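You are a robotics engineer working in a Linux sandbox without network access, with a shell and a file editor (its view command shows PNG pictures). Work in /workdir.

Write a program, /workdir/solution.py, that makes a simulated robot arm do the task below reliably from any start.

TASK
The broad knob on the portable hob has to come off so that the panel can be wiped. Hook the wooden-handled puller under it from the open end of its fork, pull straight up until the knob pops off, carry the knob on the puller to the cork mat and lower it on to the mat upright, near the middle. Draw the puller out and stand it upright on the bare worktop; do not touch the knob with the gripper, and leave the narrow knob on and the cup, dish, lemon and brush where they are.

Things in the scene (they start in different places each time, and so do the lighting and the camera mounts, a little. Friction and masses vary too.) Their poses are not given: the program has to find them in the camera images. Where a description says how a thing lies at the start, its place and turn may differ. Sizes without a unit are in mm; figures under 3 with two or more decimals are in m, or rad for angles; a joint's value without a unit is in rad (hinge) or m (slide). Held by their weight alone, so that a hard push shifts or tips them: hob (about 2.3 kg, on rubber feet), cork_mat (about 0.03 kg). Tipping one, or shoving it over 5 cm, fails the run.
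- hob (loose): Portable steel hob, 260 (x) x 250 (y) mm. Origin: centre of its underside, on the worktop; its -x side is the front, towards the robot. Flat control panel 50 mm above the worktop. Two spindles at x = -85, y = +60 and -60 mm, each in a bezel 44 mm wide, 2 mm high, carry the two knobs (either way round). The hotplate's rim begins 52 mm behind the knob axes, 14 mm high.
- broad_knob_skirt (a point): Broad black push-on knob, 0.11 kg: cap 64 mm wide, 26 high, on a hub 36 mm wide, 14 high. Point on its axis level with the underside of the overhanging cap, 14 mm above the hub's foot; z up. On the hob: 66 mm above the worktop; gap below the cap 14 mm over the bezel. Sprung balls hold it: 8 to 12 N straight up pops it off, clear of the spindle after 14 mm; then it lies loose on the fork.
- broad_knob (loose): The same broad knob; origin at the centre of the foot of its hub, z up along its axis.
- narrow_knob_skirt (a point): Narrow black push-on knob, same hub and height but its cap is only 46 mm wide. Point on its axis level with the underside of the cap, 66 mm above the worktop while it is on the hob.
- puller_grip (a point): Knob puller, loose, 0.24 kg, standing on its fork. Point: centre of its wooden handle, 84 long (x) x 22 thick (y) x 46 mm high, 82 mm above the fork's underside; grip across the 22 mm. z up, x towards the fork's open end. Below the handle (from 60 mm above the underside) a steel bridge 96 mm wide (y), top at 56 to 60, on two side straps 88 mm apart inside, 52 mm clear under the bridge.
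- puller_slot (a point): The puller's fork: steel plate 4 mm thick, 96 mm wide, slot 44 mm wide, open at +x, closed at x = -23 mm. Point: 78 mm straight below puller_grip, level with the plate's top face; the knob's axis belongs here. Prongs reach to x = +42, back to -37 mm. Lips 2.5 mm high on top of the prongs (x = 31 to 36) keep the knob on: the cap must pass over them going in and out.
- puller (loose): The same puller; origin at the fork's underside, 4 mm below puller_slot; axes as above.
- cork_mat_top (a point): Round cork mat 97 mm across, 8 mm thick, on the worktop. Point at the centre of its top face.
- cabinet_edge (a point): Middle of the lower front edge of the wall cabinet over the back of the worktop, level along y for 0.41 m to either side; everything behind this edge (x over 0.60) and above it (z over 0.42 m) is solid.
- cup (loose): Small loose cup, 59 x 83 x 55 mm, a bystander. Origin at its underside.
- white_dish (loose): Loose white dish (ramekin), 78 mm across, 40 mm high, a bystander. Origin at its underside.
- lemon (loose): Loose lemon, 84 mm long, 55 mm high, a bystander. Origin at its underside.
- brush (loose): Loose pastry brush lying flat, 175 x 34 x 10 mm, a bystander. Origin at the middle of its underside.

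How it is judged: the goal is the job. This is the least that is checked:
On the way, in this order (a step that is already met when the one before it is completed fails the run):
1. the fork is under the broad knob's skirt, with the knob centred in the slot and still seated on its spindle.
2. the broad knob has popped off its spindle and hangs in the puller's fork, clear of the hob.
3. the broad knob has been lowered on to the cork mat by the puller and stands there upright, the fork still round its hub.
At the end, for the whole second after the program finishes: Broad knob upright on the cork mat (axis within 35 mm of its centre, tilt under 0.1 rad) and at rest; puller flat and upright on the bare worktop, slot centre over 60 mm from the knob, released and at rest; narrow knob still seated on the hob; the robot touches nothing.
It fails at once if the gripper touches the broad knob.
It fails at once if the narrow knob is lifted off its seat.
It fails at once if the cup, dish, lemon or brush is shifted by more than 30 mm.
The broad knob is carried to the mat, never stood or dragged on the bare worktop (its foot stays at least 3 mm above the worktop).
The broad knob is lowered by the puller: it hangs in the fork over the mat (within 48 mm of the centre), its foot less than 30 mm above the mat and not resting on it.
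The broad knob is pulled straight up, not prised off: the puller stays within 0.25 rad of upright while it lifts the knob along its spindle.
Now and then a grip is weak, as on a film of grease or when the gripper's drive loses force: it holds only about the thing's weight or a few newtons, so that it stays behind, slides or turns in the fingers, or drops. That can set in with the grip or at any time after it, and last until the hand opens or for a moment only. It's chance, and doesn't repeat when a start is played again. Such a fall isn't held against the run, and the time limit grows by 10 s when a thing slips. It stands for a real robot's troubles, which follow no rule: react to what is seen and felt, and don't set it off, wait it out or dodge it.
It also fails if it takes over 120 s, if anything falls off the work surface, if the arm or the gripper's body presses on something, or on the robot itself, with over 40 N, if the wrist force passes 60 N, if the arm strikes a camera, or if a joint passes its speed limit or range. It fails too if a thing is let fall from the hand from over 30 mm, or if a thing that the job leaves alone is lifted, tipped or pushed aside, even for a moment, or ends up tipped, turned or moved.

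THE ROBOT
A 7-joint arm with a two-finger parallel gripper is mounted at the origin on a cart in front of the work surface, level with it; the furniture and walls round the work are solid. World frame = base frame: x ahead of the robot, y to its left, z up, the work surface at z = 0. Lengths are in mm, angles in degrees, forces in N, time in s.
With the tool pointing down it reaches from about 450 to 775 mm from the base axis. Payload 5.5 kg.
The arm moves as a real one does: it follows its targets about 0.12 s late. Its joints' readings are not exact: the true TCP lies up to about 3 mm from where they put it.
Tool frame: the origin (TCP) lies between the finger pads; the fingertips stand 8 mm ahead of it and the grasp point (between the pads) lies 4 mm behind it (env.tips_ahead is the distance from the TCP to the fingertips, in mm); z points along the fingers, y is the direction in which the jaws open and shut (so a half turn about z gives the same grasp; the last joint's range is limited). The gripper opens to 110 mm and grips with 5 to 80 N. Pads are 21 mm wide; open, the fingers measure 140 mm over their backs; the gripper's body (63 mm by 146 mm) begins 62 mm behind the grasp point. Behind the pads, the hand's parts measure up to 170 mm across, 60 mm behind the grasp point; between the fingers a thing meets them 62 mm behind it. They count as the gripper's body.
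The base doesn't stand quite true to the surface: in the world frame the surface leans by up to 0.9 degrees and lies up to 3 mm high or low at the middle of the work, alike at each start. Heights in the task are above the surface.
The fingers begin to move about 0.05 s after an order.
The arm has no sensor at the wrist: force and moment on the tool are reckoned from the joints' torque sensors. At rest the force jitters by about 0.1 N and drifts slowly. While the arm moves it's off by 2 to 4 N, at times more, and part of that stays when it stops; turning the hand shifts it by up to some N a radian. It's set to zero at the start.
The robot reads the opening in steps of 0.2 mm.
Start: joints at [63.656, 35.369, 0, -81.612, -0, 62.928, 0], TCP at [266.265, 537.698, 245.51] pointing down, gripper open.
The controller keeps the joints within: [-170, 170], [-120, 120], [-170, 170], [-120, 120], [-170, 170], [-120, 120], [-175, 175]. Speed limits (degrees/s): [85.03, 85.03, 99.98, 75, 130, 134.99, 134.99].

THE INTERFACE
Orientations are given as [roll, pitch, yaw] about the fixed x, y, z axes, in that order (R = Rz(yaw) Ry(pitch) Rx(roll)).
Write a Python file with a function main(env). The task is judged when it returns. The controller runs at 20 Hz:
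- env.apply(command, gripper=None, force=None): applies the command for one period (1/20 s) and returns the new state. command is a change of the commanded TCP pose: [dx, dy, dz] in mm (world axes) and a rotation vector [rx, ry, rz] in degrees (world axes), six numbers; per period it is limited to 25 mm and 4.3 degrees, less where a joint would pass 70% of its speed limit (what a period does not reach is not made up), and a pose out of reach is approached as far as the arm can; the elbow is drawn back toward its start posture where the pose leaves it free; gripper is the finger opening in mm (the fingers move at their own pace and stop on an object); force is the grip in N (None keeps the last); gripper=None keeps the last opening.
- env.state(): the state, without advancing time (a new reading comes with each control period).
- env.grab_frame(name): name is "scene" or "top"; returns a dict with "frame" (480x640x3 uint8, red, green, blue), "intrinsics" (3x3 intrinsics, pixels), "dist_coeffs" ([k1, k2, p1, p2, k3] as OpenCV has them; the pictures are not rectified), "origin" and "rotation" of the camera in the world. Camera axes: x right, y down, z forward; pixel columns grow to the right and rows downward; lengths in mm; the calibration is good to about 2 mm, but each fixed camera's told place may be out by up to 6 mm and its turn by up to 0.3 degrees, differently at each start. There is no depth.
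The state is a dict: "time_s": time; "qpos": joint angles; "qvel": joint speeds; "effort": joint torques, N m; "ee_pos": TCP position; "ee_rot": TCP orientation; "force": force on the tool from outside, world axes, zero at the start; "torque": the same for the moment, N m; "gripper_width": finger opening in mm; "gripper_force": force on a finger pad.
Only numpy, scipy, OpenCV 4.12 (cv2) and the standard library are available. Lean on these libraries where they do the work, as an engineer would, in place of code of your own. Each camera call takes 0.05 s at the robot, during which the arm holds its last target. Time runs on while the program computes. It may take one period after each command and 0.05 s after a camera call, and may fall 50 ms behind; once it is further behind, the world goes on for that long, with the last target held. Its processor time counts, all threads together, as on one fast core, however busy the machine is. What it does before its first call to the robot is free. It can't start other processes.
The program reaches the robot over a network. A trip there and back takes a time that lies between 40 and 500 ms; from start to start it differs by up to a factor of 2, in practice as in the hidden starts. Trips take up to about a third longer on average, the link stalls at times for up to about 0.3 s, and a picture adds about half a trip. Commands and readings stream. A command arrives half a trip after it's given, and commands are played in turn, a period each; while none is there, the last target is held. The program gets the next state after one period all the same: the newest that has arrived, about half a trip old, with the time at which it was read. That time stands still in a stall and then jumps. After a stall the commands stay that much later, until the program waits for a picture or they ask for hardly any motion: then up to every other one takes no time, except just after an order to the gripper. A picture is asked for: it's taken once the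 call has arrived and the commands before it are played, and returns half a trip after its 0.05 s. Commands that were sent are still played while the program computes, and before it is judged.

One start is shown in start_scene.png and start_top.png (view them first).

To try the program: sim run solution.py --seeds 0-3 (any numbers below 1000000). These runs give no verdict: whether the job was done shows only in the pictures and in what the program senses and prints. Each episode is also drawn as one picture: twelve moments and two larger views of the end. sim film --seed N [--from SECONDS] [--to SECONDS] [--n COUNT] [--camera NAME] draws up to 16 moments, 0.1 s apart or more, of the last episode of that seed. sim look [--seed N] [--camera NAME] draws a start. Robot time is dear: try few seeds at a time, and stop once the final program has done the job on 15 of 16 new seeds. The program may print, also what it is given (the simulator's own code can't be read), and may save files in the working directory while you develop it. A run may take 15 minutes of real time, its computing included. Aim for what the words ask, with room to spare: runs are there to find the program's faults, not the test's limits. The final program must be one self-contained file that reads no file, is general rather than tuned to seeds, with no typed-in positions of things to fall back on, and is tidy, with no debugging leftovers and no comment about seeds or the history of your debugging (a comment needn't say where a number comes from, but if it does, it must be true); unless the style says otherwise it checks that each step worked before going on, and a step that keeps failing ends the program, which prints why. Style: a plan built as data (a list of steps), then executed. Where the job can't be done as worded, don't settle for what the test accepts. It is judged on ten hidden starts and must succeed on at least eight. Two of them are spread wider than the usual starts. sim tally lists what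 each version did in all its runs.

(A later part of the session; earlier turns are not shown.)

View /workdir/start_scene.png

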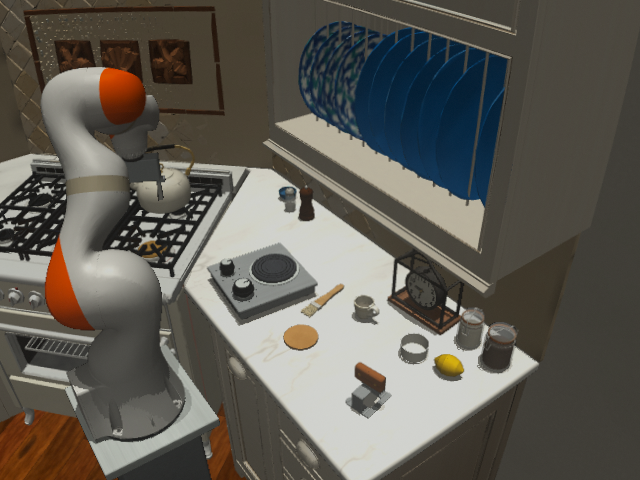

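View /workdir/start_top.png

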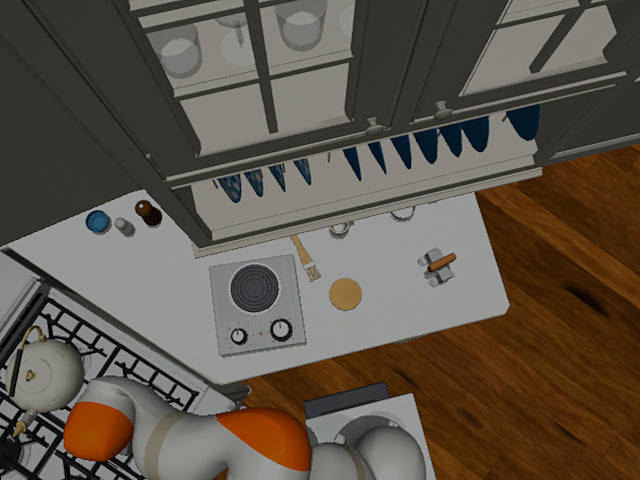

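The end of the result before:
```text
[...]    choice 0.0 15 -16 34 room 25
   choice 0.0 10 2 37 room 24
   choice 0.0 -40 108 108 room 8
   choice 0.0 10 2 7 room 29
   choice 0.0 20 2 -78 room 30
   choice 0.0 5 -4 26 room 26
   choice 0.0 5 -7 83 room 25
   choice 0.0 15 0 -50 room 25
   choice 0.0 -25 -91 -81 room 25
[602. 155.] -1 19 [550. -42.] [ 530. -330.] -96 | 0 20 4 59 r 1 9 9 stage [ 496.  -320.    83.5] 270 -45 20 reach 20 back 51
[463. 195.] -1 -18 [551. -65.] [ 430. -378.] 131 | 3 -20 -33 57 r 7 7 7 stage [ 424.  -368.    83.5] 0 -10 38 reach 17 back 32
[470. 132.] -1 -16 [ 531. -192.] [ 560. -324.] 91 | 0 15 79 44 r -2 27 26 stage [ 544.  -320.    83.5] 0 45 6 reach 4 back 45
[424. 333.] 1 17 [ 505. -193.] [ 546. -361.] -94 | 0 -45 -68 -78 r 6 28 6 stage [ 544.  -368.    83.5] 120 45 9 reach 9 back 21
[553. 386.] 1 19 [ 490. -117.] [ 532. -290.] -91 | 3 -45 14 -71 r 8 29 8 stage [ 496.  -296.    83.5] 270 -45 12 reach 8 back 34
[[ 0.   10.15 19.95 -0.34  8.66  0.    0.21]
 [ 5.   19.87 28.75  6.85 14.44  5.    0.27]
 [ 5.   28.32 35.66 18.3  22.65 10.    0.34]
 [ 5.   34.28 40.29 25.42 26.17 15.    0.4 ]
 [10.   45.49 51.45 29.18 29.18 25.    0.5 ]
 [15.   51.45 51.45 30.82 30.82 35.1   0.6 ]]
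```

```bash
cd /workdir; python3 -m pyflakes solution.py; sed -n '1,/^# -* planning/p' solution.py | sed -n '1,125p;195,275p;415,700p'
```

```bash
cd /workdir; for s in 102 111 113; do sim run solution.py --seeds $s > r$s & done; wait; cat r102 r111 r113 | grep -v ' s  \(take\|lift\|bring\|hook\|pull\|carry the k\|lower\|draw\|stand [tb]\)\|printed'
```

```text
"""Pull the broad knob off the hob with the puller and set it on the cork mat.

Lengths are in mm, angles in radians, forces in N. `plan_job` turns what the cameras show into a
list of steps, which `execute` runs. After a step that did not work, `plan_recovery` puts the puller
down, and the job is planned again from what is seen then.
"""
from contextlib import suppress
from dataclasses import dataclass, field
from itertools import product

import cv2
import numpy as np
from scipy import ndimage, optimize
from scipy.spatial.transform import Rotation

cv2.setNumThreads(1)
DEG = np.pi / 180
UP = np.array([0.0, 0.0, 1.0])

# All planning is in the worktop's frame. Its lean in the base frame is the same at every start and
# was measured by touch; the heights that matter are felt again in each run.
WORKTOP_AXES = Rotation.from_euler("xy", [-0.0083, -0.0028]).as_matrix()

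# The things. Heights are above the worktop, or above the fork's underside for the puller.
PANEL_Z, SKIRT_Z, KNOB_TOP_Z = 50.0, 66.0, 92.0
KNOB_SPACING, HUB_HEIGHT, KNOB_HEIGHT = 120.0, 14.0, 40.0
BROAD_R, NARROW_R = 32.0, 23.0
BROAD_DISC_R, NARROW_DISC_R = 21.0, 15.0      # the bright discs on top of the caps
HOTPLATE_R = 78.0
HUB_HALF, SLOT_HALF = 16.0, 22.0              # by touch the hub acts as a square, in line with the hob
CABINET_EDGE = np.array([600.0, 0.0, 420.0])
MAT_R, MAT_Z = 48.5, 8.0
# The handle's centre height, half sizes and rounding are those of its outline in the pictures.
HANDLE_Z, HANDLE_HALF, HANDLE_ROUNDING = 83.5, np.array([41.5, 11.0, 23.0]), 8.0
PLATE, BRIDGE_HALF_X = 4.0, 15.0
PULLER_R = 61.0                               # the fork's reach from the slot centre


class Failure(Exception):
    """The job cannot go on."""


class Setback(Exception):
    """A step did not work; the puller is to be put down and the job planned afresh."""


def heading(angle):
    angle = np.asarray(angle, float)
    return np.stack([np.cos(angle), np.sin(angle), np.zeros_like(angle)], -1)


def wrap(angle):
    return (angle + np.pi) % (2 * np.pi) - np.pi


def unit(v):
    return v / np.maximum(np.linalg.norm(v, axis=-1, keepdims=True), 1e-9)


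def attitude(yaw, pitch=0.0, roll=0.0):
    return Rotation.from_euler("xyz", [roll, pitch, yaw]).as_matrix()


def in_worktop_frame(position, degrees):
    """Point and rotation matrix of a pose that the robot gives in its base frame."""
    middle = np.array([500.0, 0.0, 0.0])
    R = Rotation.from_euler("xyz", degrees, degrees=True).as_matrix()
    return (np.asarray(position) - middle) @ WORKTOP_AXES + middle, WORKTOP_AXES.T @ R


# ---------------------------------------------------------------------------------- pictures

class Grid:
    """A grid over the part of the worktop that the arm can reach."""
    STEP = 2.0
    X, Y = np.meshgrid(np.arange(280.0, 760.0, STEP), np.arange(-560.0, 560.0, STEP), indexing="ij")
    STOVE = Y - X > 75                        # beyond the worktop's slanting left edge

    @classmethod
    def point(cls, index, z):
        return np.array([cls.X[tuple(index)], cls.Y[tuple(index)], z])

    @classmethod
    def distance(cls, p):
        return np.hypot(cls.X - p[0], cls.Y - p[1])

    @classmethod
    def read(cls, layer, points):
        index = (np.moveaxis(points[..., :2], -1, 0).T - [cls.X[0, 0], cls.Y[0, 0]]).T / cls.STEP
        return ndimage.map_coordinates(layer, index, order=0, mode="nearest")

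    @classmethod
    def ring_mean(cls, layer, inner, outer):
        n = int(outer / cls.STEP) + 1
        r = np.hypot(*np.mgrid[-n:n + 1, -n:n + 1]) * cls.STEP
        kernel = ((r >= inner) & (r < outer)).astype(np.float32)
        return cv2.filter2D(layer, -1, kernel / kernel.sum())

    @staticmethod
    def peaks(score, count):
        index = np.argwhere(score == cv2.dilate(score, np.ones((15, 15), np.uint8)))
        return index[np.argsort(-score[tuple(index.T)])[:count]]


class View:
    """One picture with its calibration. `shift` is added to the camera's told place."""

    def __init__(self, shot, shift=0.0):
        self.K, self.dist = np.array(shot["intrinsics"]), np.array(shot["dist_coeffs"])
        origin, self.R = in_worktop_frame(shot["origin"], shot["rotation"])
        self.origin = origin + shift
        rgb = shot["frame"].astype(np.float32)
        grey = rgb.mean(2)
        red, green, blue = cv2.split(rgb)
        self.layers = {"grey": grey / np.percentile(grey[::4, ::4], 95),
                       "warm": np.minimum(red - blue, 2 * (red - green)) / (3 * grey + 30),
                       "yellow": (red - blue) / (3 * grey + 30)}
        self.slopes = {}

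    def project(self, points):
        q = (points - self.origin) @ self.R
        x, y = q[..., 0] / q[..., 2], q[..., 1] / q[..., 2]
        k1, k2, p1, p2, k3 = self.dist
        r2 = x * x + y * y
        radial = 1 + r2 * (k1 + r2 * (k2 + r2 * k3))
    arc = np.pi if steep else 110 * DEG
    circles = [(disc_r, 0, 1, arc), (cap_r, SKIRT_Z - KNOB_TOP_Z, -1, arc)]
    return fit_circles(view, "grey", guess, circles, reach, 0.25)


def fit_mat(view, guess, reach):
    return fit_circles(view, "warm", guess, [(MAT_R, 0, 1, np.pi)], reach, 0.04)


def knob_score(top, z, disc_r, cap_r):
    """How much each place looks like a bright disc in a black cap on a bright ground."""
    grey = np.log(top.from_above("grey", z) + 0.05)
    bright = np.minimum(Grid.ring_mean(grey, 0, disc_r - 3),
                        Grid.ring_mean(grey, cap_r + 5, cap_r + 11))
    return (bright - Grid.ring_mean(grey, disc_r + 1, cap_r - 1)) * ~Grid.STOVE


def find_knobs(top):
    """Top centres of the broad and the narrow knob on the hob."""
    broad = knob_score(top, KNOB_TOP_Z, BROAD_DISC_R, BROAD_R)
    narrow = knob_score(top, KNOB_TOP_Z, NARROW_DISC_R, NARROW_R)
    pairs = [(fit_knob(top, Grid.point(b, KNOB_TOP_Z), 4),
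              fit_knob(top, Grid.point(n, KNOB_TOP_Z), 4, NARROW_DISC_R, NARROW_R))
             for b, n in product(Grid.peaks(broad, 6), Grid.peaks(narrow, 6))
             if abs(np.linalg.norm(b - n) * Grid.STEP - KNOB_SPACING) < 8
             and min(broad[tuple(b)], narrow[tuple(n)]) > 0.15]
    if not pairs:
        raise Failure("the two knobs are not to be seen")
    return [centre for centre, _ in max(pairs, key=lambda pair: pair[0][1] + pair[1][1])]


def find_mat(top):
    warm = np.minimum(top.from_above("warm", MAT_Z), 0.2)
    score = Grid.ring_mean(warm, 0, MAT_R - 3) - Grid.ring_mean(warm, MAT_R + 3, MAT_R + 13)
    centre, quality = fit_mat(top, Grid.point(Grid.peaks(score, 1)[0], MAT_Z), 6)
    if quality < 0.4:
        raise Failure("the cork mat is not to be seen")
    return centre


def find_rim(views, radius, z, allowed):
    """Centre of the level circle of this size and height whose edge shows best."""
    n = int(radius / Grid.STEP) + 2
    u, v = np.mgrid[-n:n + 1, -n:n + 1] * Grid.STEP
    ring = np.exp(2j * np.arctan2(v, u)) * (np.abs(np.hypot(u, v) - radius) < 3)
    score = 0
    for view in views:
        du, dv = np.gradient(cv2.GaussianBlur(view.from_above("grey", z), None, 1.0))
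        edge = (du + 1j * dv) ** 2 / (du ** 2 + dv ** 2 + 0.01 ** 2)
        score = score + cv2.filter2D(edge.real, -1, ring.real) + cv2.filter2D(edge.imag, -1, ring.imag)
    return Grid.point(Grid.peaks(score * allowed, 1)[0], z)


def find_clutter(top, scene, hob_distance, mat, handle):
    """Distance of each place from the cup, dish, lemon and brush, and from the worktop's edge."""
    yellow = top.from_above("yellow", 0)
    known = ((hob_distance < 10) | (Grid.distance(mat) < MAT_R + 6)
             | (Grid.distance(top.slide(handle, 0)) < 58))
    worktop = np.median(yellow[Grid.distance(mat) < 150])
    taken = ndimage.binary_opening((yellow > worktop + 0.04) & ~known, iterations=2)
    for rim_r, rim_z, extent in ((27, 55, 55), (37, 40, 42)):      # the cup, the dish
        allowed = ndimage.distance_transform_edt(~(taken | known)) * Grid.STEP > 12
        allowed &= (Grid.distance(mat) > MAT_R + rim_r + 8) & (Grid.distance(mat) < 350)
        taken |= Grid.distance(find_rim((top, scene), rim_r, rim_z, allowed)) < extent
    taken |= Grid.STOVE
    taken |= Grid.X > top.slide(CABINET_EDGE, 0)[0] - 25         # hidden from above
    return ndimage.distance_transform_edt(~taken) * Grid.STEP


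# ------------------------------------------------------------------------- seeing the puller

def box(low, high):
    return np.array([low, high], float)


def steel_edges():
    """Points along the upper edges of the fork, straps and bridge, their tangents, and the
    outward direction of the plate's side below them."""
    b = BRIDGE_HALF_X
    tip = [(29 + 13 * np.cos(a), 35 + 13 * np.sin(a)) for a in np.linspace(90, -90, 7) * DEG]
    plate = [(x, y, PLATE) for x, y in [(-37, 0), (-37, 48), *tip, (-23, 22), (-23, 0)]]
def open_end_lead(view, pose):
    """By how much the steel fits better this way round than turned by half a turn."""
    scores = []
    for turn in (0, np.pi):
        edges = PullerEdges(view, pose + [0, 0, 0, turn, 0, 0])

        def match(d):
            moved = pose + [d[0], d[1], 0, turn + d[2], 0, 0]
            return edges.steel(moved) + edges.wood(moved)

        scores.append(climb(match, np.zeros(3), [1, 1, DEG])[1])
    return scores[0] - scores[1]


def find_puller(top, scene, floors, last_yaw, trust):
    """Pose of the puller in each view, standing on one of `floors`; None if it is not seen so.

    `trust` is the weight that `last_yaw` has, beside the pictures, in telling the open end.
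    """
    fits = [fit_standing((top, scene), *guess)
            for floor in floors for guess in handle_candidates(top, scene, floor)]
    miss = [np.linalg.norm(poses[0, :2] - poses[1, :2]) for poses, _ in fits]
    best = np.argmax([match - 0.005 * m for (_, match), m in zip(fits, miss)])
    poses, match = fits[best]
    if match < 0.2 or miss[best] > 20:
        return None
    lead = open_end_lead(top, poses[0]) + open_end_lead(scene, poses[1])
    if lead + trust * np.cos(poses[0, 3] - last_yaw) < 0:
        poses[:, 3] += np.pi
    return poses


def fit_held(view, expected, hand_rotation, reach):
    """The held puller's pose as seen, and by what angle it has clearly turned in the fingers.

    Gives None if the handle is not found, and `expected` if the hand hides it.
    """
    pose = expected
    for search in (reach, 2):
        hand = [(pose[:3], hand_rotation, HAND_BOXES)]
        edges = PullerEdges(view, pose, hand)
        if len(edges.points[0]) < 13:
            return expected, 0.0
        pose, match = fit_handle(view, pose, search, hand)
    if match < 0.2:
        return None
    axes = across_sight(view, pose[:3])

    def fit(d):
        moved = pose + np.r_[d[:2] @ axes, 0, d[2], 0]
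        return 2 * edges.wood(moved) + edges.steel(moved)

    level = climb(lambda d: fit(np.r_[d, 0]), [0, 0], [1, 1])[1]
    turned, score = max((climb(fit, [0, 0, pitch], [2, 2, 3 * DEG]) for pitch in (-7 * DEG, 7 * DEG)),
                        key=lambda result: result[1])
    return pose, turned[2] if score > level + 10 else 0.0


def cap_brightness(view, knob, solids=()):
    """How bright the picture is where the near side of the broad knob's cap should be."""
    facing = np.arctan2(*(view.origin - knob)[1::-1])
    points = np.array([knob + 28 * heading(facing + a) - depth * UP
                       for a in np.linspace(-1, 1, 15) for depth in (10, 14, 18)])
    points = points[~hidden(points, view.origin, solids)]
    if len(points) < 6:
        return None
    grey = ndimage.map_coordinates(view.layers["grey"], view.project(points).T[::-1], order=1)
    return np.percentile(grey, 40)


# ----------------------------------------------------------------------------------- the arm
# A hand pose is (x, y, z, yaw, tilt): the grasp point, the direction of the handle it would hold,
# and the lean about the jaw axis (positive with the wrist behind the grasp point).

SHOULDER = in_worktop_frame(360.0 * UP, (0, 0, 0))[0]
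UPPER_ARM, FOREARM, WRIST_TO_GRASP = 420.0, 400.0, 271.5
GRASP_TO_TCP, PERIOD = 4.0, 0.05
OPEN_WIDTH, EMPTY_WIDTH, FIRM, LIGHT = 70.0, 12.0, 70.0, 8.0
FOLDED_REACH = 411.0                          # shoulder to wrist with the elbow at its limit
HAND_BOXES = [box((-13, 10, -66), (13, 28, 14)), box((-13, -28, -66), (13, -10, 14)),
              box((-29, -77, -138), (29, 77, -58)), box((-60, -60, -350), (60, 60, -138))]


def tool_axis(hand):
    tilt = hand[..., 4:5]
    return heading(hand[..., 3]) * np.sin(tilt) - UP * np.cos(tilt)


def tool_rotation(hand):
    return attitude(hand[3], -hand[4]) @ np.diag([-1.0, 1.0, -1.0])


def hand_pose(point, yaw, tilt):
    """Hand poses with the turn of the last joint nearest to its middle."""
    point = np.asarray(point, float)
    azimuth = np.arctan2(point[..., 1], point[..., 0])
    parts = np.broadcast_arrays(*np.moveaxis(point, -1, 0), azimuth + wrap(yaw - azimuth), tilt)
    return np.stack(parts, -1)


def wrist_at(hand):
    return hand[..., :3] - WRIST_TO_GRASP * tool_axis(hand)


def elbow_at(wrist):
    """The elbow at its highest, which is about where the controller keeps it."""
    reach = np.linalg.norm(wrist - SHOULDER, axis=-1, keepdims=True)
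    outward = (wrist - SHOULDER) / reach
    along = (reach ** 2 + UPPER_ARM ** 2 - FOREARM ** 2) / (2 * reach)
    aside = np.sqrt(np.maximum(UPPER_ARM ** 2 - along ** 2, 0))
    return SHOULDER + along * outward + aside * unit(UP - outward * outward[..., 2:])


def sight_past_forearm(hand, elbow, eye):
    """By how much the camera's view of the grasp point misses the forearm and the wrist."""
    wrist, sight = wrist_at(hand), unit(eye - hand[..., :3])
    return np.min([np.linalg.norm(np.cross(wrist + s * (elbow - wrist) - hand[..., :3], sight), axis=-1)
                   for s in np.linspace(0, 1, 7)], 0) - 100


def room(hand):
    """How far hand poses are from the arm's limits and from the cabinet (mm, or degrees)."""
    axis, wrist = tool_axis(hand), wrist_at(hand)
    reach = np.linalg.norm(wrist - SHOULDER, axis=-1)
    forearm = unit(wrist - elbow_at(wrist))
    hinge = unit(np.cross(forearm, axis))
    bend = np.arccos(np.clip((forearm * axis).sum(-1), -1, 1))
    jaws = heading(hand[..., 3] + np.pi / 2)
    twist = hand[..., 3] - np.arctan2(wrist[..., 1], wrist[..., 0])
    last_joint = np.arctan2((np.cross(jaws, hinge) * axis).sum(-1), (jaws * hinge).sum(-1))
    last_joint = twist + wrap(last_joint - twist)
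    margins = [2 * (reach - FOLDED_REACH), 780 - reach, 680 - wrist[..., 0],
               115 - bend / DEG, 3 * (bend / DEG - 8), 165 - np.abs(last_joint) / DEG]
    for centre, radius in ((wrist, 80), (wrist + 60 * hinge, 55), (wrist - 60 * hinge, 55),
                           (wrist + 80 * axis, 60), (wrist - 110 * forearm, 75),
                           (wrist - 220 * forearm, 70)):
        gap = (CABINET_EDGE - centre)[..., ::2]
        margins.append(np.linalg.norm(np.maximum(gap, 0), axis=-1)
                       + np.minimum(gap.max(-1), 0) - radius)
    return np.min(margins, 0)


class Arm:
    """Streams hand poses to the controller and waits for the readings to catch up."""

    def __init__(self, env):
        self.env = env
        self.state, self.trail = env.state(), []
        self.sent = self.measured()
        self.hand = hand_pose(self.point, self.yaw, 0.0)

    def measured(self):
        return in_worktop_frame(self.state["ee_pos"], self.state["ee_rot"])

    def apply(self, move, turn, **gripper):
        self.state = self.env.apply([*WORKTOP_AXES @ move, *WORKTOP_AXES @ turn], **gripper)

    @property
    def elbow(self):
        swing, lean = np.radians(self.state["qpos"][:2])
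        return SHOULDER + UPPER_ARM * (np.sin(lean) * heading(swing) + np.cos(lean) * UP)

    @property
    def point(self):
        """The grasp point as last read."""
        tcp, R = self.measured()
        return tcp - GRASP_TO_TCP * R[:, 2]

    @property
    def yaw(self):
        jaws = self.measured()[1][:, 1]
        return np.arctan2(-jaws[0], jaws[1])

    @property
    def force(self):
        return np.array(self.state["force"])

    def send(self, hand, **gripper):
        R = tool_rotation(hand)
        tcp = hand[:3] + GRASP_TO_TCP * R[:, 2]
        turn = Rotation.from_matrix(R @ self.sent[1].T).as_rotvec(degrees=True)
        self.apply(tcp - self.sent[0], turn, **gripper)
        if not np.array_equal(hand, self.hand):
            self.trail.append(self.hand)
        self.sent, self.hand = (tcp, R), np.array(hand)

    def hold(self, seconds):
        for _ in range(round(seconds / PERIOD)):
            self.send(self.hand)

    def error(self):
        """Distance from the target, with a degree counted as 2 mm."""
        tcp, R = self.measured()
        return (np.linalg.norm(tcp - self.sent[0])
                + 2 * Rotation.from_matrix(R @ self.sent[1].T).magnitude() / DEG)

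    def settle(self, watch, give=2.5):
        """Wait for the arm to reach its target; False if `watch()` is true first.

        A touch may hold it back by `give`. If it comes to rest further off, part of a command was
        cut off by the speed limits: the rest is sent again.
        """
        for _ in range(3):
            since, least = self.state["time_s"], self.error()
            while self.state["time_s"] < since + 1.0:
                if self.error() < 0.8:
                    return True
                self.send(self.hand)
                if watch():
                    return False
                if self.error() < least - 0.2:
                    since, least = self.state["time_s"], self.error()
            if self.error() < give:
                return True
            self.resend()
        raise Failure("the arm does not reach its target")

    def resend(self):
        """Make up the difference between the reading and the target, gently."""
        tcp, R = self.measured()
        turn = Rotation.from_matrix(self.sent[1] @ R.T).as_rotvec(degrees=True)
        count = int(self.error() / 2) + 1
        for _ in range(count):
            self.apply((self.sent[0] - tcp) / count, turn / count)

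    def back_off(self):
        """Retrace the last moments' path, to before a contact that the readings showed late."""
        for hand in self.trail[:-16:-1]:
            self.send(hand)
        self.hold(0.5)

    def stream(self, path, speed, watch=None):
        """Run smoothly along hand poses; stops and returns True as soon as `watch()` is true."""
        path, self.trail = np.vstack([self.hand, path]), []
        steps = np.diff(path, axis=0)
        cost = np.hypot(np.linalg.norm(steps[:, :3], axis=1) / speed,
                        np.linalg.norm(steps[:, 3:], axis=1) / (60 * DEG)) + 1e-6
        clock = np.r_[0, np.cumsum(cost)]
        times = np.arange(1, clock[-1] / PERIOD + 1) * PERIOD
        poses = np.stack([np.interp(times, clock, column) for column in path.T], 1)
        ease = 1 + int(min(speed, 280) / 40)
        padded = np.vstack([np.tile(path[0], (ease - 1, 1)), poses, np.tile(path[-1], (ease - 1, 1))])
        for i in range(len(padded) - ease + 1):
            self.send(padded[i:i + ease].mean(0))
            if watch and watch():
                return True
        return False

    def push_to(self, goal, speed, threshold, check):
        """Move straight to `goal`; stops and gives the contact force if something is in the way."""
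        forces = []

        def blocked():
            check()
            forces.append(self.force)
            free = np.median(forces[-30:], 0)
            return np.linalg.norm(self.force - free) > threshold

        if self.stream([goal], speed, blocked) or not self.settle(blocked):
            return self.force - np.median(forces[-30:], 0)
        return None

    def feel(self, distance, lead, threshold=4.0):
        """Go down until something is touched; returns the height of that, or None.

        The target never leads the reading by more than `lead`, which bounds the force.
        """
        hand, bottom, free = self.hand.copy(), self.hand[2] - distance, [self.force[2]]
        deadline = self.state["time_s"] + 2 + distance / lead
        while self.point[2] > bottom + 0.3 and self.state["time_s"] < deadline:
            if self.force[2] > np.median(free[-30:]) + threshold:
                return self.point[2]
            free.append(self.force[2])
            hand[2] = min(hand[2], max(hand[2] - 0.25, self.point[2] - lead, bottom))
            self.send(hand)
            if self.empty:
                break
        return None

    def soften(self):
        """Grip so lightly that the handle slides in the fingers before the force gets high."""
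        self.send(self.hand, force=LIGHT)
        deadline = self.state["time_s"] + 1.0
        while self.state["gripper_force"] > 1.5 * LIGHT and self.state["time_s"] < deadline:
            self.send(self.hand)
```

```text
seed 102: ran (47.98 s, 1.71 s of it while the program computed)
  peaks (forces smoothed over 0.04 s; joint_speed as a share of its limit): {'wrist_N': 19.08, 'joint_speed': 0.58}
    Done: the knob stands on the mat and the puller on the worktop.
seed 102 drawn, picture: /workdir/pics/film_65_102.png
1 run
seed 111: ran (49.85 s, 1.92 s of it while the program computed)
  peaks (forces smoothed over 0.04 s; joint_speed as a share of its limit): {'wrist_N': 20.72, 'joint_speed': 0.47}
    Done: the knob stands on the mat and the puller on the worktop.
seed 111 drawn, picture: /workdir/pics/film_63_111.png
1 run
seed 113: ran (47.2 s, 1.73 s of it while the program computed)
  peaks (forces smoothed over 0.04 s; joint_speed as a share of its limit): {'wrist_N': 24.63, 'joint_speed': 0.46}
    Done: the knob stands on the mat and the puller on the worktop.
seed 113 drawn, picture: /workdir/pics/film_64_113.png
1 run
```

```bash
cd /workdir && md5sum solution.py && wc -l solution.py && sim run solution.py --seeds 200-207 > final2a.txt 2>&1; cat final2a.txt | cut -c1-260
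```

```text
68bb141a485aab04057653009be92817  solution.py
1424 solution.py
seed 200: ran (46.44 s, 2.96 s of it while the program computed)
  peaks (forces smoothed over 0.04 s; joint_speed as a share of its limit): {'wrist_N': 19.79, 'joint_speed': 0.42}
  printed:
      0.0 s  take the puller
      9.3 s  lift the puller
     10.4 s  bring the fork to the knob
     18.7 s  hook the knob
     24.7 s  pull the knob
     27.6 s  carry the knob to the mat
     31.9 s  lower the knob
     34.6 s  draw the puller out
     38.0 s  stand the puller
     39.5 s  stand back
    Done: the knob stands on the mat and the puller on the worktop.
seed 201: ran (43.98 s, 2.21 s of it while the program computed)
  peaks (forces smoothed over 0.04 s; joint_speed as a share of its limit): {'wrist_N': 16.72, 'joint_speed': 0.45}
  printed:
      0.0 s  take the puller
      8.1 s  lift the puller
      9.3 s  bring the fork to the knob
     16.1 s  hook the knob
     22.1 s  pull the knob
     24.8 s  carry the knob to the mat
     29.3 s  lower the knob
     32.0 s  draw the puller out
     35.5 s  stand the puller
     37.0 s  stand back
    Done: the knob stands on the mat and the puller on the worktop.
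seed 202: ran (55.52 s, 2.46 s of it while the program computed)
  peaks (forces smoothed over 0.04 s; joint_speed as a share of its limit): {'wrist_N': 21.5, 'joint_speed': 0.36}
  printed:
      0.0 s  take the puller
      9.7 s  lift the puller
     11.0 s  bring the fork to the knob
     25.2 s  hook the knob
     31.5 s  pull the knob
     34.3 s  carry the knob to the mat
     39.2 s  lower the knob
     42.2 s  draw the puller out
     45.9 s  stand the puller
     47.6 s  stand back
    Done: the knob stands on the mat and the puller on the worktop.
seed 203: ran (46.14 s, 2.84 s of it while the program computed)
  peaks (forces smoothed over 0.04 s; joint_speed as a share of its limit): {'wrist_N': 21.0, 'joint_speed': 0.45}
  printed:
      0.0 s  take the puller
      9.2 s  lift the puller
     10.4 s  bring the fork to the knob
     18.0 s  hook the knob
     24.1 s  pull the knob
     26.8 s  carry the knob to the mat
     31.4 s  lower the knob
     34.1 s  draw the puller out
     37.6 s  stand the puller
     39.1 s  stand back
    Done: the knob stands on the mat and the puller on the worktop.
seed 204: ran (46.43 s, 1.89 s of it while the program computed)
  peaks (forces smoothed over 0.04 s; joint_speed as a share of its limit): {'wrist_N': 17.04, 'joint_speed': 0.42}
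  printed:
      0.0 s  take the puller
      7.6 s  lift the puller
      8.9 s  bring the fork to the knob
     17.1 s  hook the knob
     23.2 s  pull the knob
     26.0 s  carry the knob to the mat
     31.1 s  lower the knob
     33.9 s  draw the puller out
     37.6 s  stand the puller
     39.1 s  stand back
    Done: the knob stands on the mat and the puller on the worktop.
seed 205: ran (64.84 s, 2.99 s of it while the program computed)
  peaks (forces smoothed over 0.04 s; joint_speed as a share of its limit): {'wrist_N': 17.77, 'joint_speed': 0.46}
  printed:
      0.0 s  take the puller
      8.3 s  lift the puller
    Setback: the grip has lost its force.
      9.1 s  put the puller down
     10.3 s  stand back
     15.4 s  take the puller
     23.8 s  lift the puller
     25.1 s  bring the fork to the knob
     34.1 s  hook the knob
     40.4 s  pull the knob
     43.2 s  carry the knob to the mat
     48.8 s  lower the knob
     51.6 s  draw the puller out
     55.4 s  stand the puller
     57.0 s  stand back
    Done: the knob stands on the mat and the puller on the worktop.
seed 206: ran (46.83 s, 2.61 s of it while the program computed)
  peaks (forces smoothed over 0.04 s; joint_speed as a share of its limit): {'wrist_N': 16.67, 'joint_speed': 0.5}
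  printed:
      0.0 s  take the puller
      8.0 s  lift the puller
      9.3 s  bring the fork to the knob
     17.6 s  hook the knob
     23.8 s  pull the knob
     26.6 s  carry the knob to the mat
     31.0 s  lower the knob
     33.8 s  draw the puller out
     37.5 s  stand the puller
     39.0 s  stand back
    Done: the knob stands on the mat and the puller on the worktop.
seed 207: ran (46.18 s, 1.72 s of it while the program computed)
  peaks (forces smoothed over 0.04 s; joint_speed as a share of its limit): {'wrist_N': 20.02, 'joint_speed': 0.52}
  printed:
      0.0 s  take the puller
      8.3 s  lift the puller
      9.5 s  bring the fork to the knob
     18.9 s  hook the knob
     24.9 s  pull the knob
     27.5 s  carry the knob to the mat
     32.0 s  lower the knob
     34.7 s  draw the puller out
     38.1 s  stand the puller
     39.5 s  stand back
    Done: the knob stands on the mat and the puller on the worktop.
seed 200 drawn, picture: /workdir/pics/film_73_200.png
seed 201 drawn, picture: /workdir/pics/film_73_201.png
seed 202 drawn, picture: /workdir/pics/film_73_202.png
seed 203 drawn, picture: /workdir/pics/film_73_203.png
seed 204 drawn, picture: /workdir/pics/film_73_204.png
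seed 205 drawn, picture: /workdir/pics/film_73_205.png
seed 206 drawn, picture: /workdir/pics/film_73_206.png
seed 207 drawn, picture: /workdir/pics/film_73_207.png
8 run
```

```bash
cd /workdir && sim run solution.py --seeds 208-215 > final2b.txt 2>&1; grep -vE "s  (take|lift|bring|hook|pull|carry|lower|draw|stand)" final2b.txt | cut -c1-260
```

View /workdir/pics/film_73_202.png

```text
seed 208: ran (87.65 s, 3.76 s of it while the program computed)
  peaks (forces smoothed over 0.04 s; joint_speed as a share of its limit): {'wrist_N': 17.21, 'joint_speed': 0.5}
  printed:
    Setback: the grip has lost its force.
     30.6 s  put the puller down
    Done: the knob stands on the mat and the puller on the worktop.
seed 209: ran (64.79 s, 3.01 s of it while the program computed)
  peaks (forces smoothed over 0.04 s; joint_speed as a share of its limit): {'wrist_N': 17.59, 'joint_speed': 0.47}
  printed:
    Setback: the grip has lost its force.
     10.3 s  put the puller down
    Done: the knob stands on the mat and the puller on the worktop.
seed 210: ran (45.58 s, 2.02 s of it while the program computed)
  peaks (forces smoothed over 0.04 s; joint_speed as a share of its limit): {'wrist_N': 25.38, 'joint_speed': 0.43}
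  printed:
    Done: the knob stands on the mat and the puller on the worktop.
seed 211: ran (53.3 s, 2.53 s of it while the program computed)
  peaks (forces smoothed over 0.04 s; joint_speed as a share of its limit): {'wrist_N': 17.46, 'joint_speed': 0.44}
  printed:
    Done: the knob stands on the mat and the puller on the worktop.
seed 212: ran (44.13 s, 1.72 s of it while the program computed)
  peaks (forces smoothed over 0.04 s; joint_speed as a share of its limit): {'wrist_N': 16.48, 'joint_speed': 0.52}
  printed:
    Done: the knob stands on the mat and the puller on the worktop.
seed 213: ran (49.52 s, 1.58 s of it while the program computed)
  peaks (forces smoothed over 0.04 s; joint_speed as a share of its limit): {'wrist_N': 17.55, 'joint_speed': 0.5}
  printed:
    Done: the knob stands on the mat and the puller on the worktop.
seed 214: ran (48.83 s, 1.98 s of it while the program computed)
  peaks (forces smoothed over 0.04 s; joint_speed as a share of its limit): {'wrist_N': 15.4, 'joint_speed': 0.54}
  printed:
    Done: the knob stands on the mat and the puller on the worktop.
seed 215: ran (47.57 s, 2.12 s of it while the program computed)
  peaks (forces smoothed over 0.04 s; joint_speed as a share of its limit): {'wrist_N': 22.46, 'joint_speed': 0.48}
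  printed:
    Done: the knob stands on the mat and the puller on the worktop.
seed 208 drawn, picture: /workdir/pics/film_81_208.png
seed 209 drawn, picture: /workdir/pics/film_81_209.png
seed 210 drawn, picture: /workdir/pics/film_81_210.png
seed 211 drawn, picture: /workdir/pics/film_81_211.png
seed 212 drawn, picture: /workdir/pics/film_81_212.png
seed 213 drawn, picture: /workdir/pics/film_81_213.png
seed 214 drawn, picture: /workdir/pics/film_81_214.png
seed 215 drawn, picture: /workdir/pics/film_81_215.png
8 run
```

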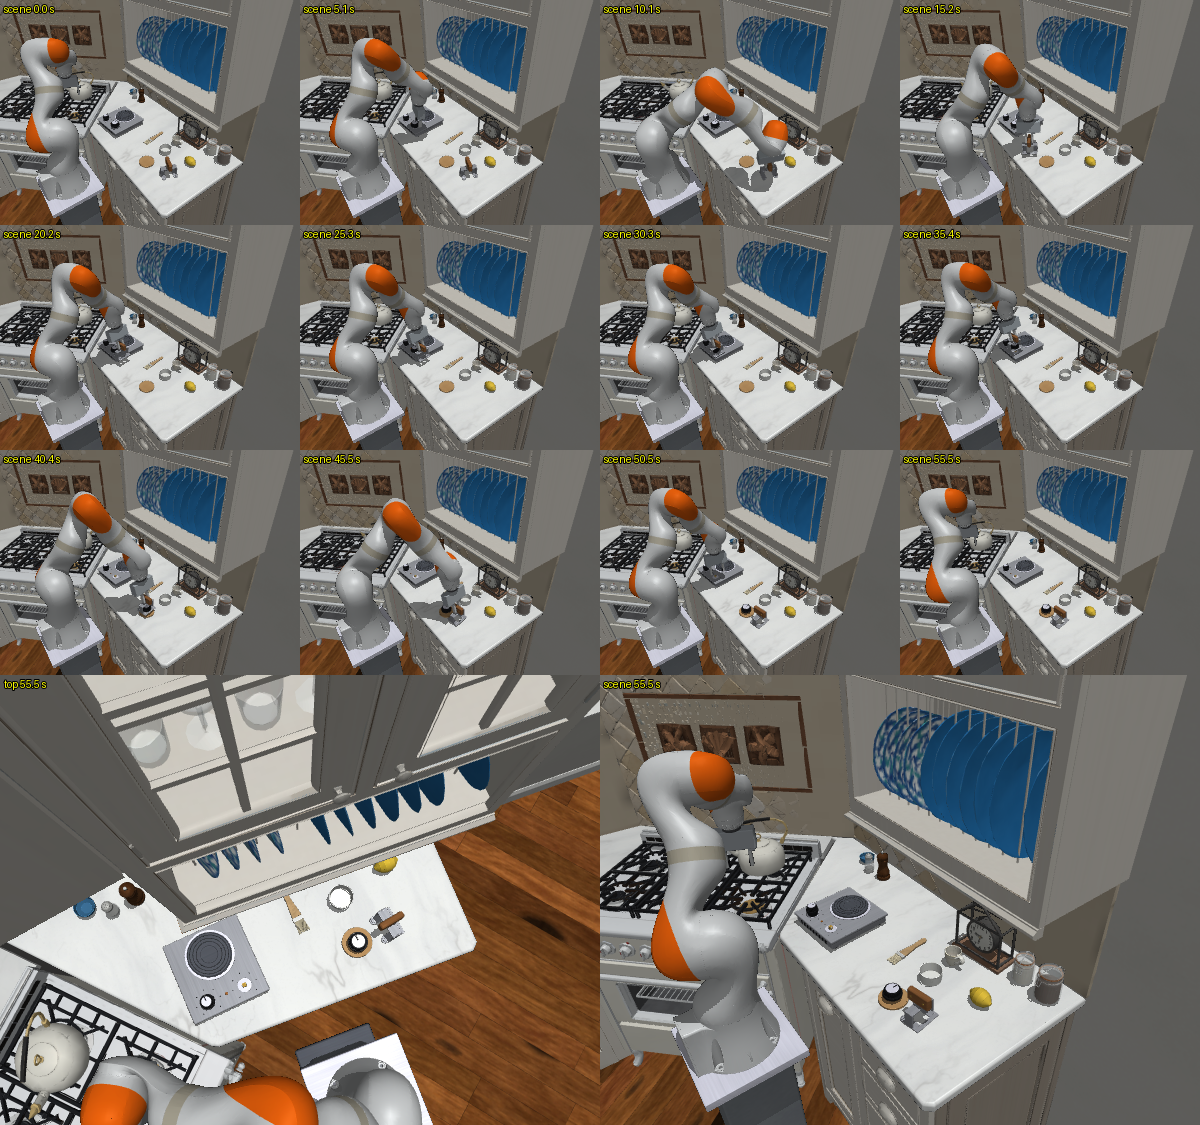

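View /workdir/pics/film_81_208.png

```bash
cd /workdir && sed -n 1,28p final2b.txt | cut -c1-160; sim tally | tail -30 | cut -c1-260; md5sum solution.py; grep -nE "DBG|seed|open\(|np\.load|imwrite" solution.py; ls pics | tail -20
```

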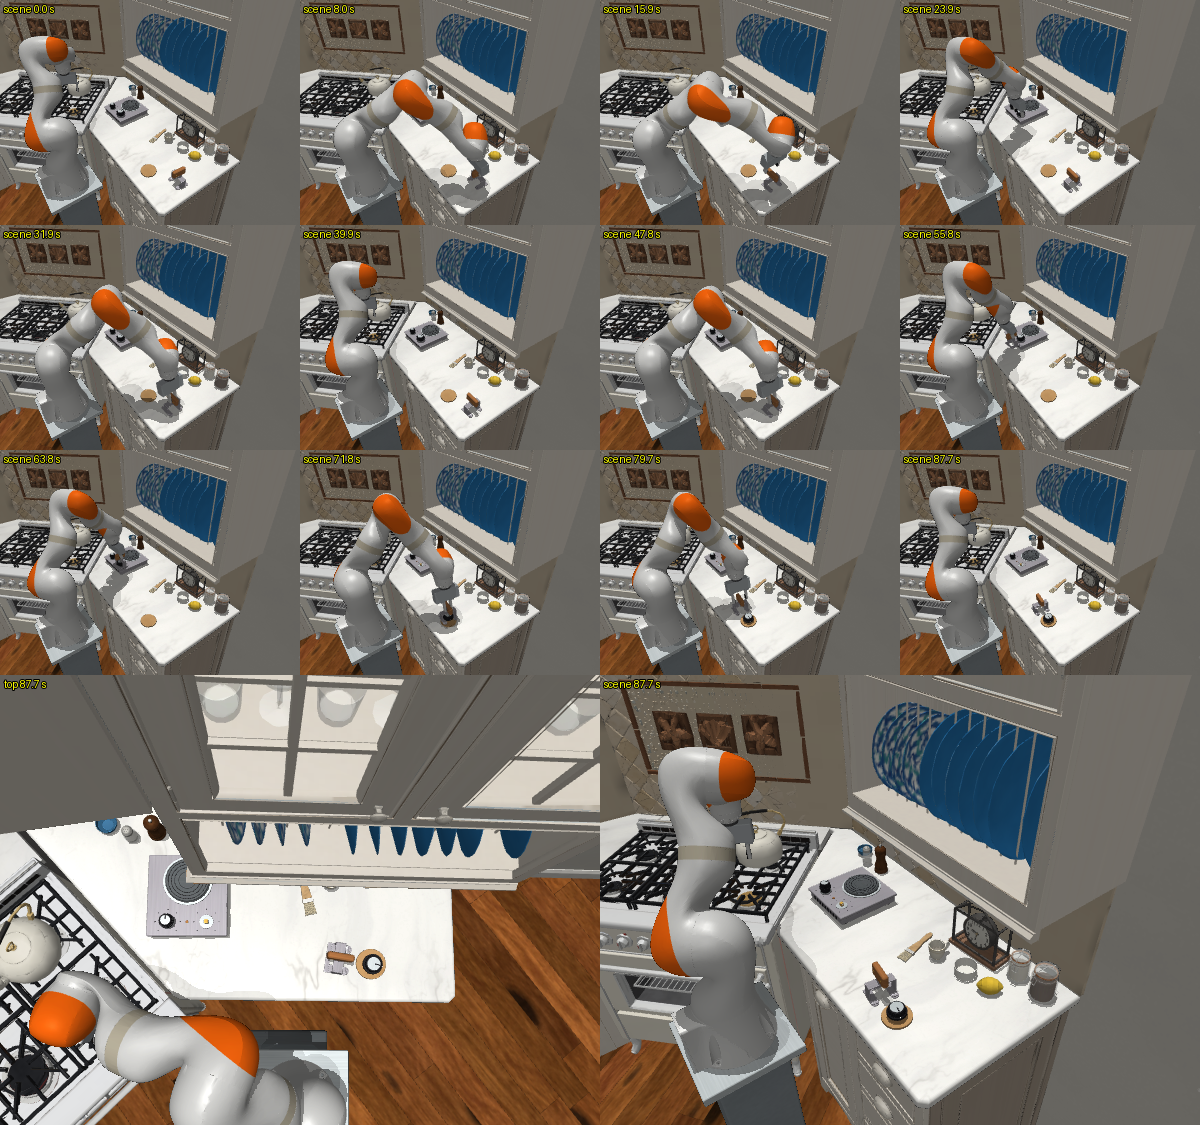

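```text
seed 208: ran (87.65 s, 3.76 s of it while the program computed)
  peaks (forces smoothed over 0.04 s; joint_speed as a share of its limit): {'wrist_N': 17.21, 'joint_speed': 0.5}
  printed:
      0.0 s  take the puller
      8.0 s  lift the puller
      9.2 s  stand it within better reach
     14.8 s  stand back
     20.1 s  take the puller
     28.6 s  lift the puller
     29.8 s  bring the fork to the knob
    Setback: the grip has lost its force.
     30.6 s  put the puller down
     32.8 s  stand back
     38.9 s  take the puller
     47.7 s  lift the puller
     48.9 s  bring the fork to the knob
     57.3 s  hook the knob
     63.4 s  pull the knob
     66.0 s  carry the knob to the mat
     71.6 s  lower the knob
     74.2 s  draw the puller out
     77.8 s  stand the puller
     79.2 s  stand back
    Done: the knob stands on the mat and the puller on the worktop.
seed 209: ran (64.79 s, 3.01 s of it while the program computed)
  peaks (forces smoothed over 0.04 s; joint_speed as a share of its limit): {'wrist_N': 17.59, 'joint_speed': 0.47}
  printed:
      0.0 s  take the puller
versions 1-13: 36 runs
version 14, f_lower_knob_drop_3.py: 1 runs, on seeds 3; peak wrist force 62 N, highest fall 19 mm, largest shift of a thing to be left alone 0 mm
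version 15, f_pull_knob_drop_9.py: 1 runs, on seeds 9; peak wrist force 43 N, highest fall 22 mm, largest shift of a thing to be left alone 0 mm
version 16, f_carry_knob_lose_12.py: 1 runs, on seeds 12; peak wrist force 15 N, highest fall 23 mm, largest shift of a thing to be left alone 0 mm
version 17, f_lower_knob_drop_3.py: 1 runs, on seeds 3; peak wrist force 17 N, highest fall 13 mm, largest shift of a thing to be left alone 0 mm
version 18, f_draw_out_lose_10.py: 1 runs, on seeds 10; peak wrist force 18 N, highest fall 1 mm, largest shift of a thing to be left alone 0 mm
version 19, f_pull_knob_drop_9.py: 1 runs, on seeds 9; peak wrist force 54 N, highest fall 14 mm, largest shift of a thing to be left alone 0 mm
version 20, stg.py: 1 runs, on seeds 3; peak wrist force 17 N, highest fall 1 mm, largest shift of a thing to be left alone 0 mm
version 21, f_pull_knob_drop_9.py: 1 runs, on seeds 9; peak wrist force 17 N, highest fall 19 mm, largest shift of a thing to be left alone 0 mm
version 22, solution.py: 16 runs, on seeds 100-115; peak wrist force 25 N, highest fall 2 mm, largest shift of a thing to be left alone 0 mm
version 23, dbg.py: 1 runs, on seeds 113; peak wrist force 20 N, highest fall 1 mm, largest shift of a thing to be left alone 0 mm
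version 24, probe.py: 1 runs, on seeds 113; peak wrist force 21 N, highest fall 0 mm, largest shift of a thing to be left alone 0 mm
version 25, solution.py as it stands: 19 runs, on seeds 102,111,113,200-215; peak wrist force 25 N, highest fall 3 mm, largest shift of a thing to be left alone 0 mm
68bb141a485aab04057653009be92817  solution.py
film_73_202.png
film_73_203.png
film_73_204.png
film_73_205.png
film_73_206.png
film_73_207.png
film_81_208.png
film_81_209.png
film_81_210.png
film_81_211.png
film_81_212.png
film_81_213.png
film_81_214.png
film_81_215.png
look_1.png
part_0_3.png
part_1_113.png
part_2_113.png
s22.png
s42.png
```

```bash
cd /workdir && python3 -c "
import cv2,glob,numpy as np
T=[]
for s in range(200,216):
    f=glob.glob(f'pics/film_*_{s}.png')[0]
    im=cv2.imread(f)[675:,600:]
    c=cv2.resize(im[170:420,160:490],None,fx=1.35,fy=1.35,interpolation=cv2.INTER_CUBIC)
    cv2.putText(c,str(s),(5,22),0,0.7,(0,0,255),2);T.append(c)
cv2.imwrite('ends.png',np.vstack([np.hstack(T[i:i+4]) for i in range(0,16,4)]))"
```

View /workdir/ends.png

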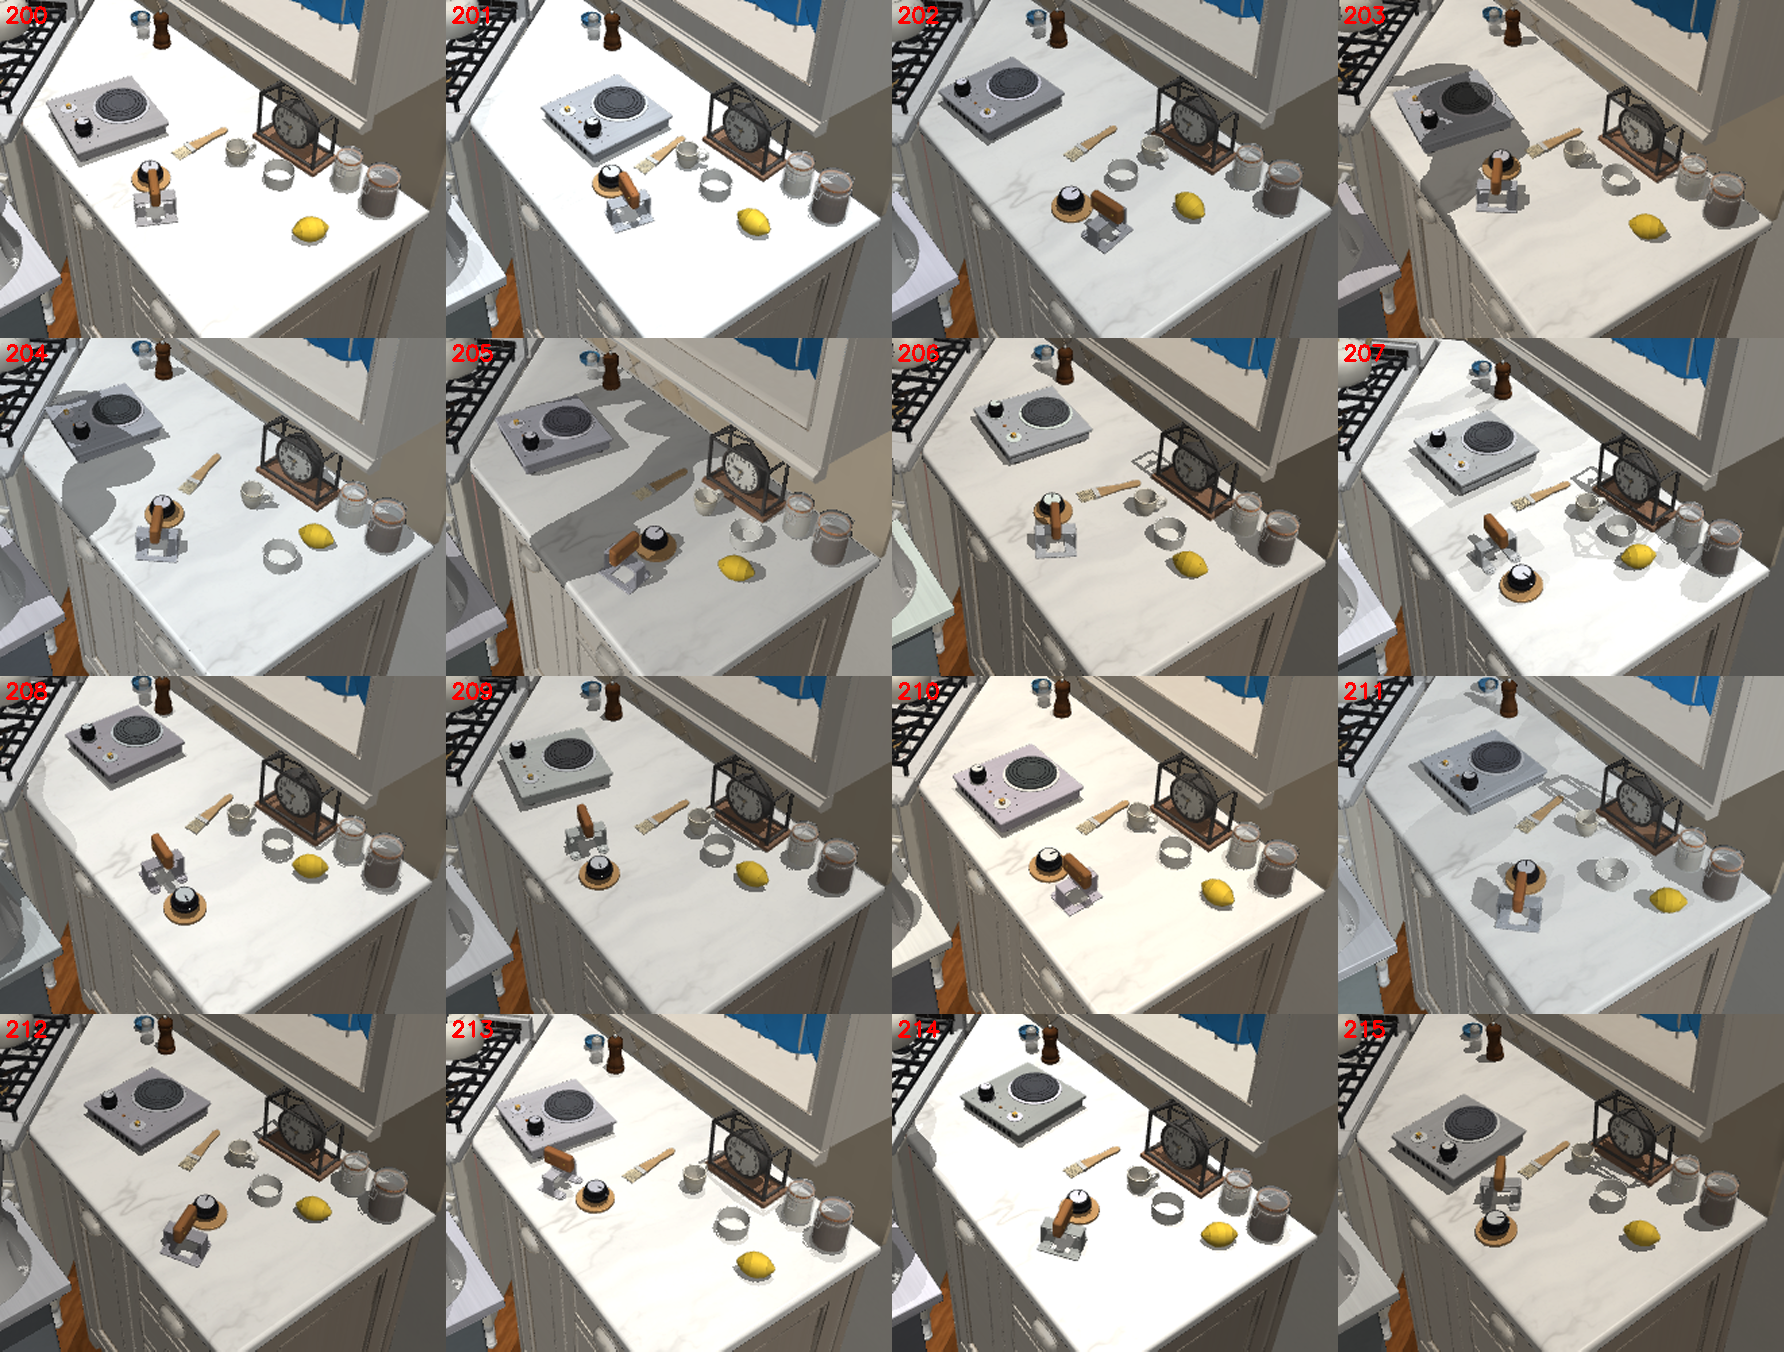

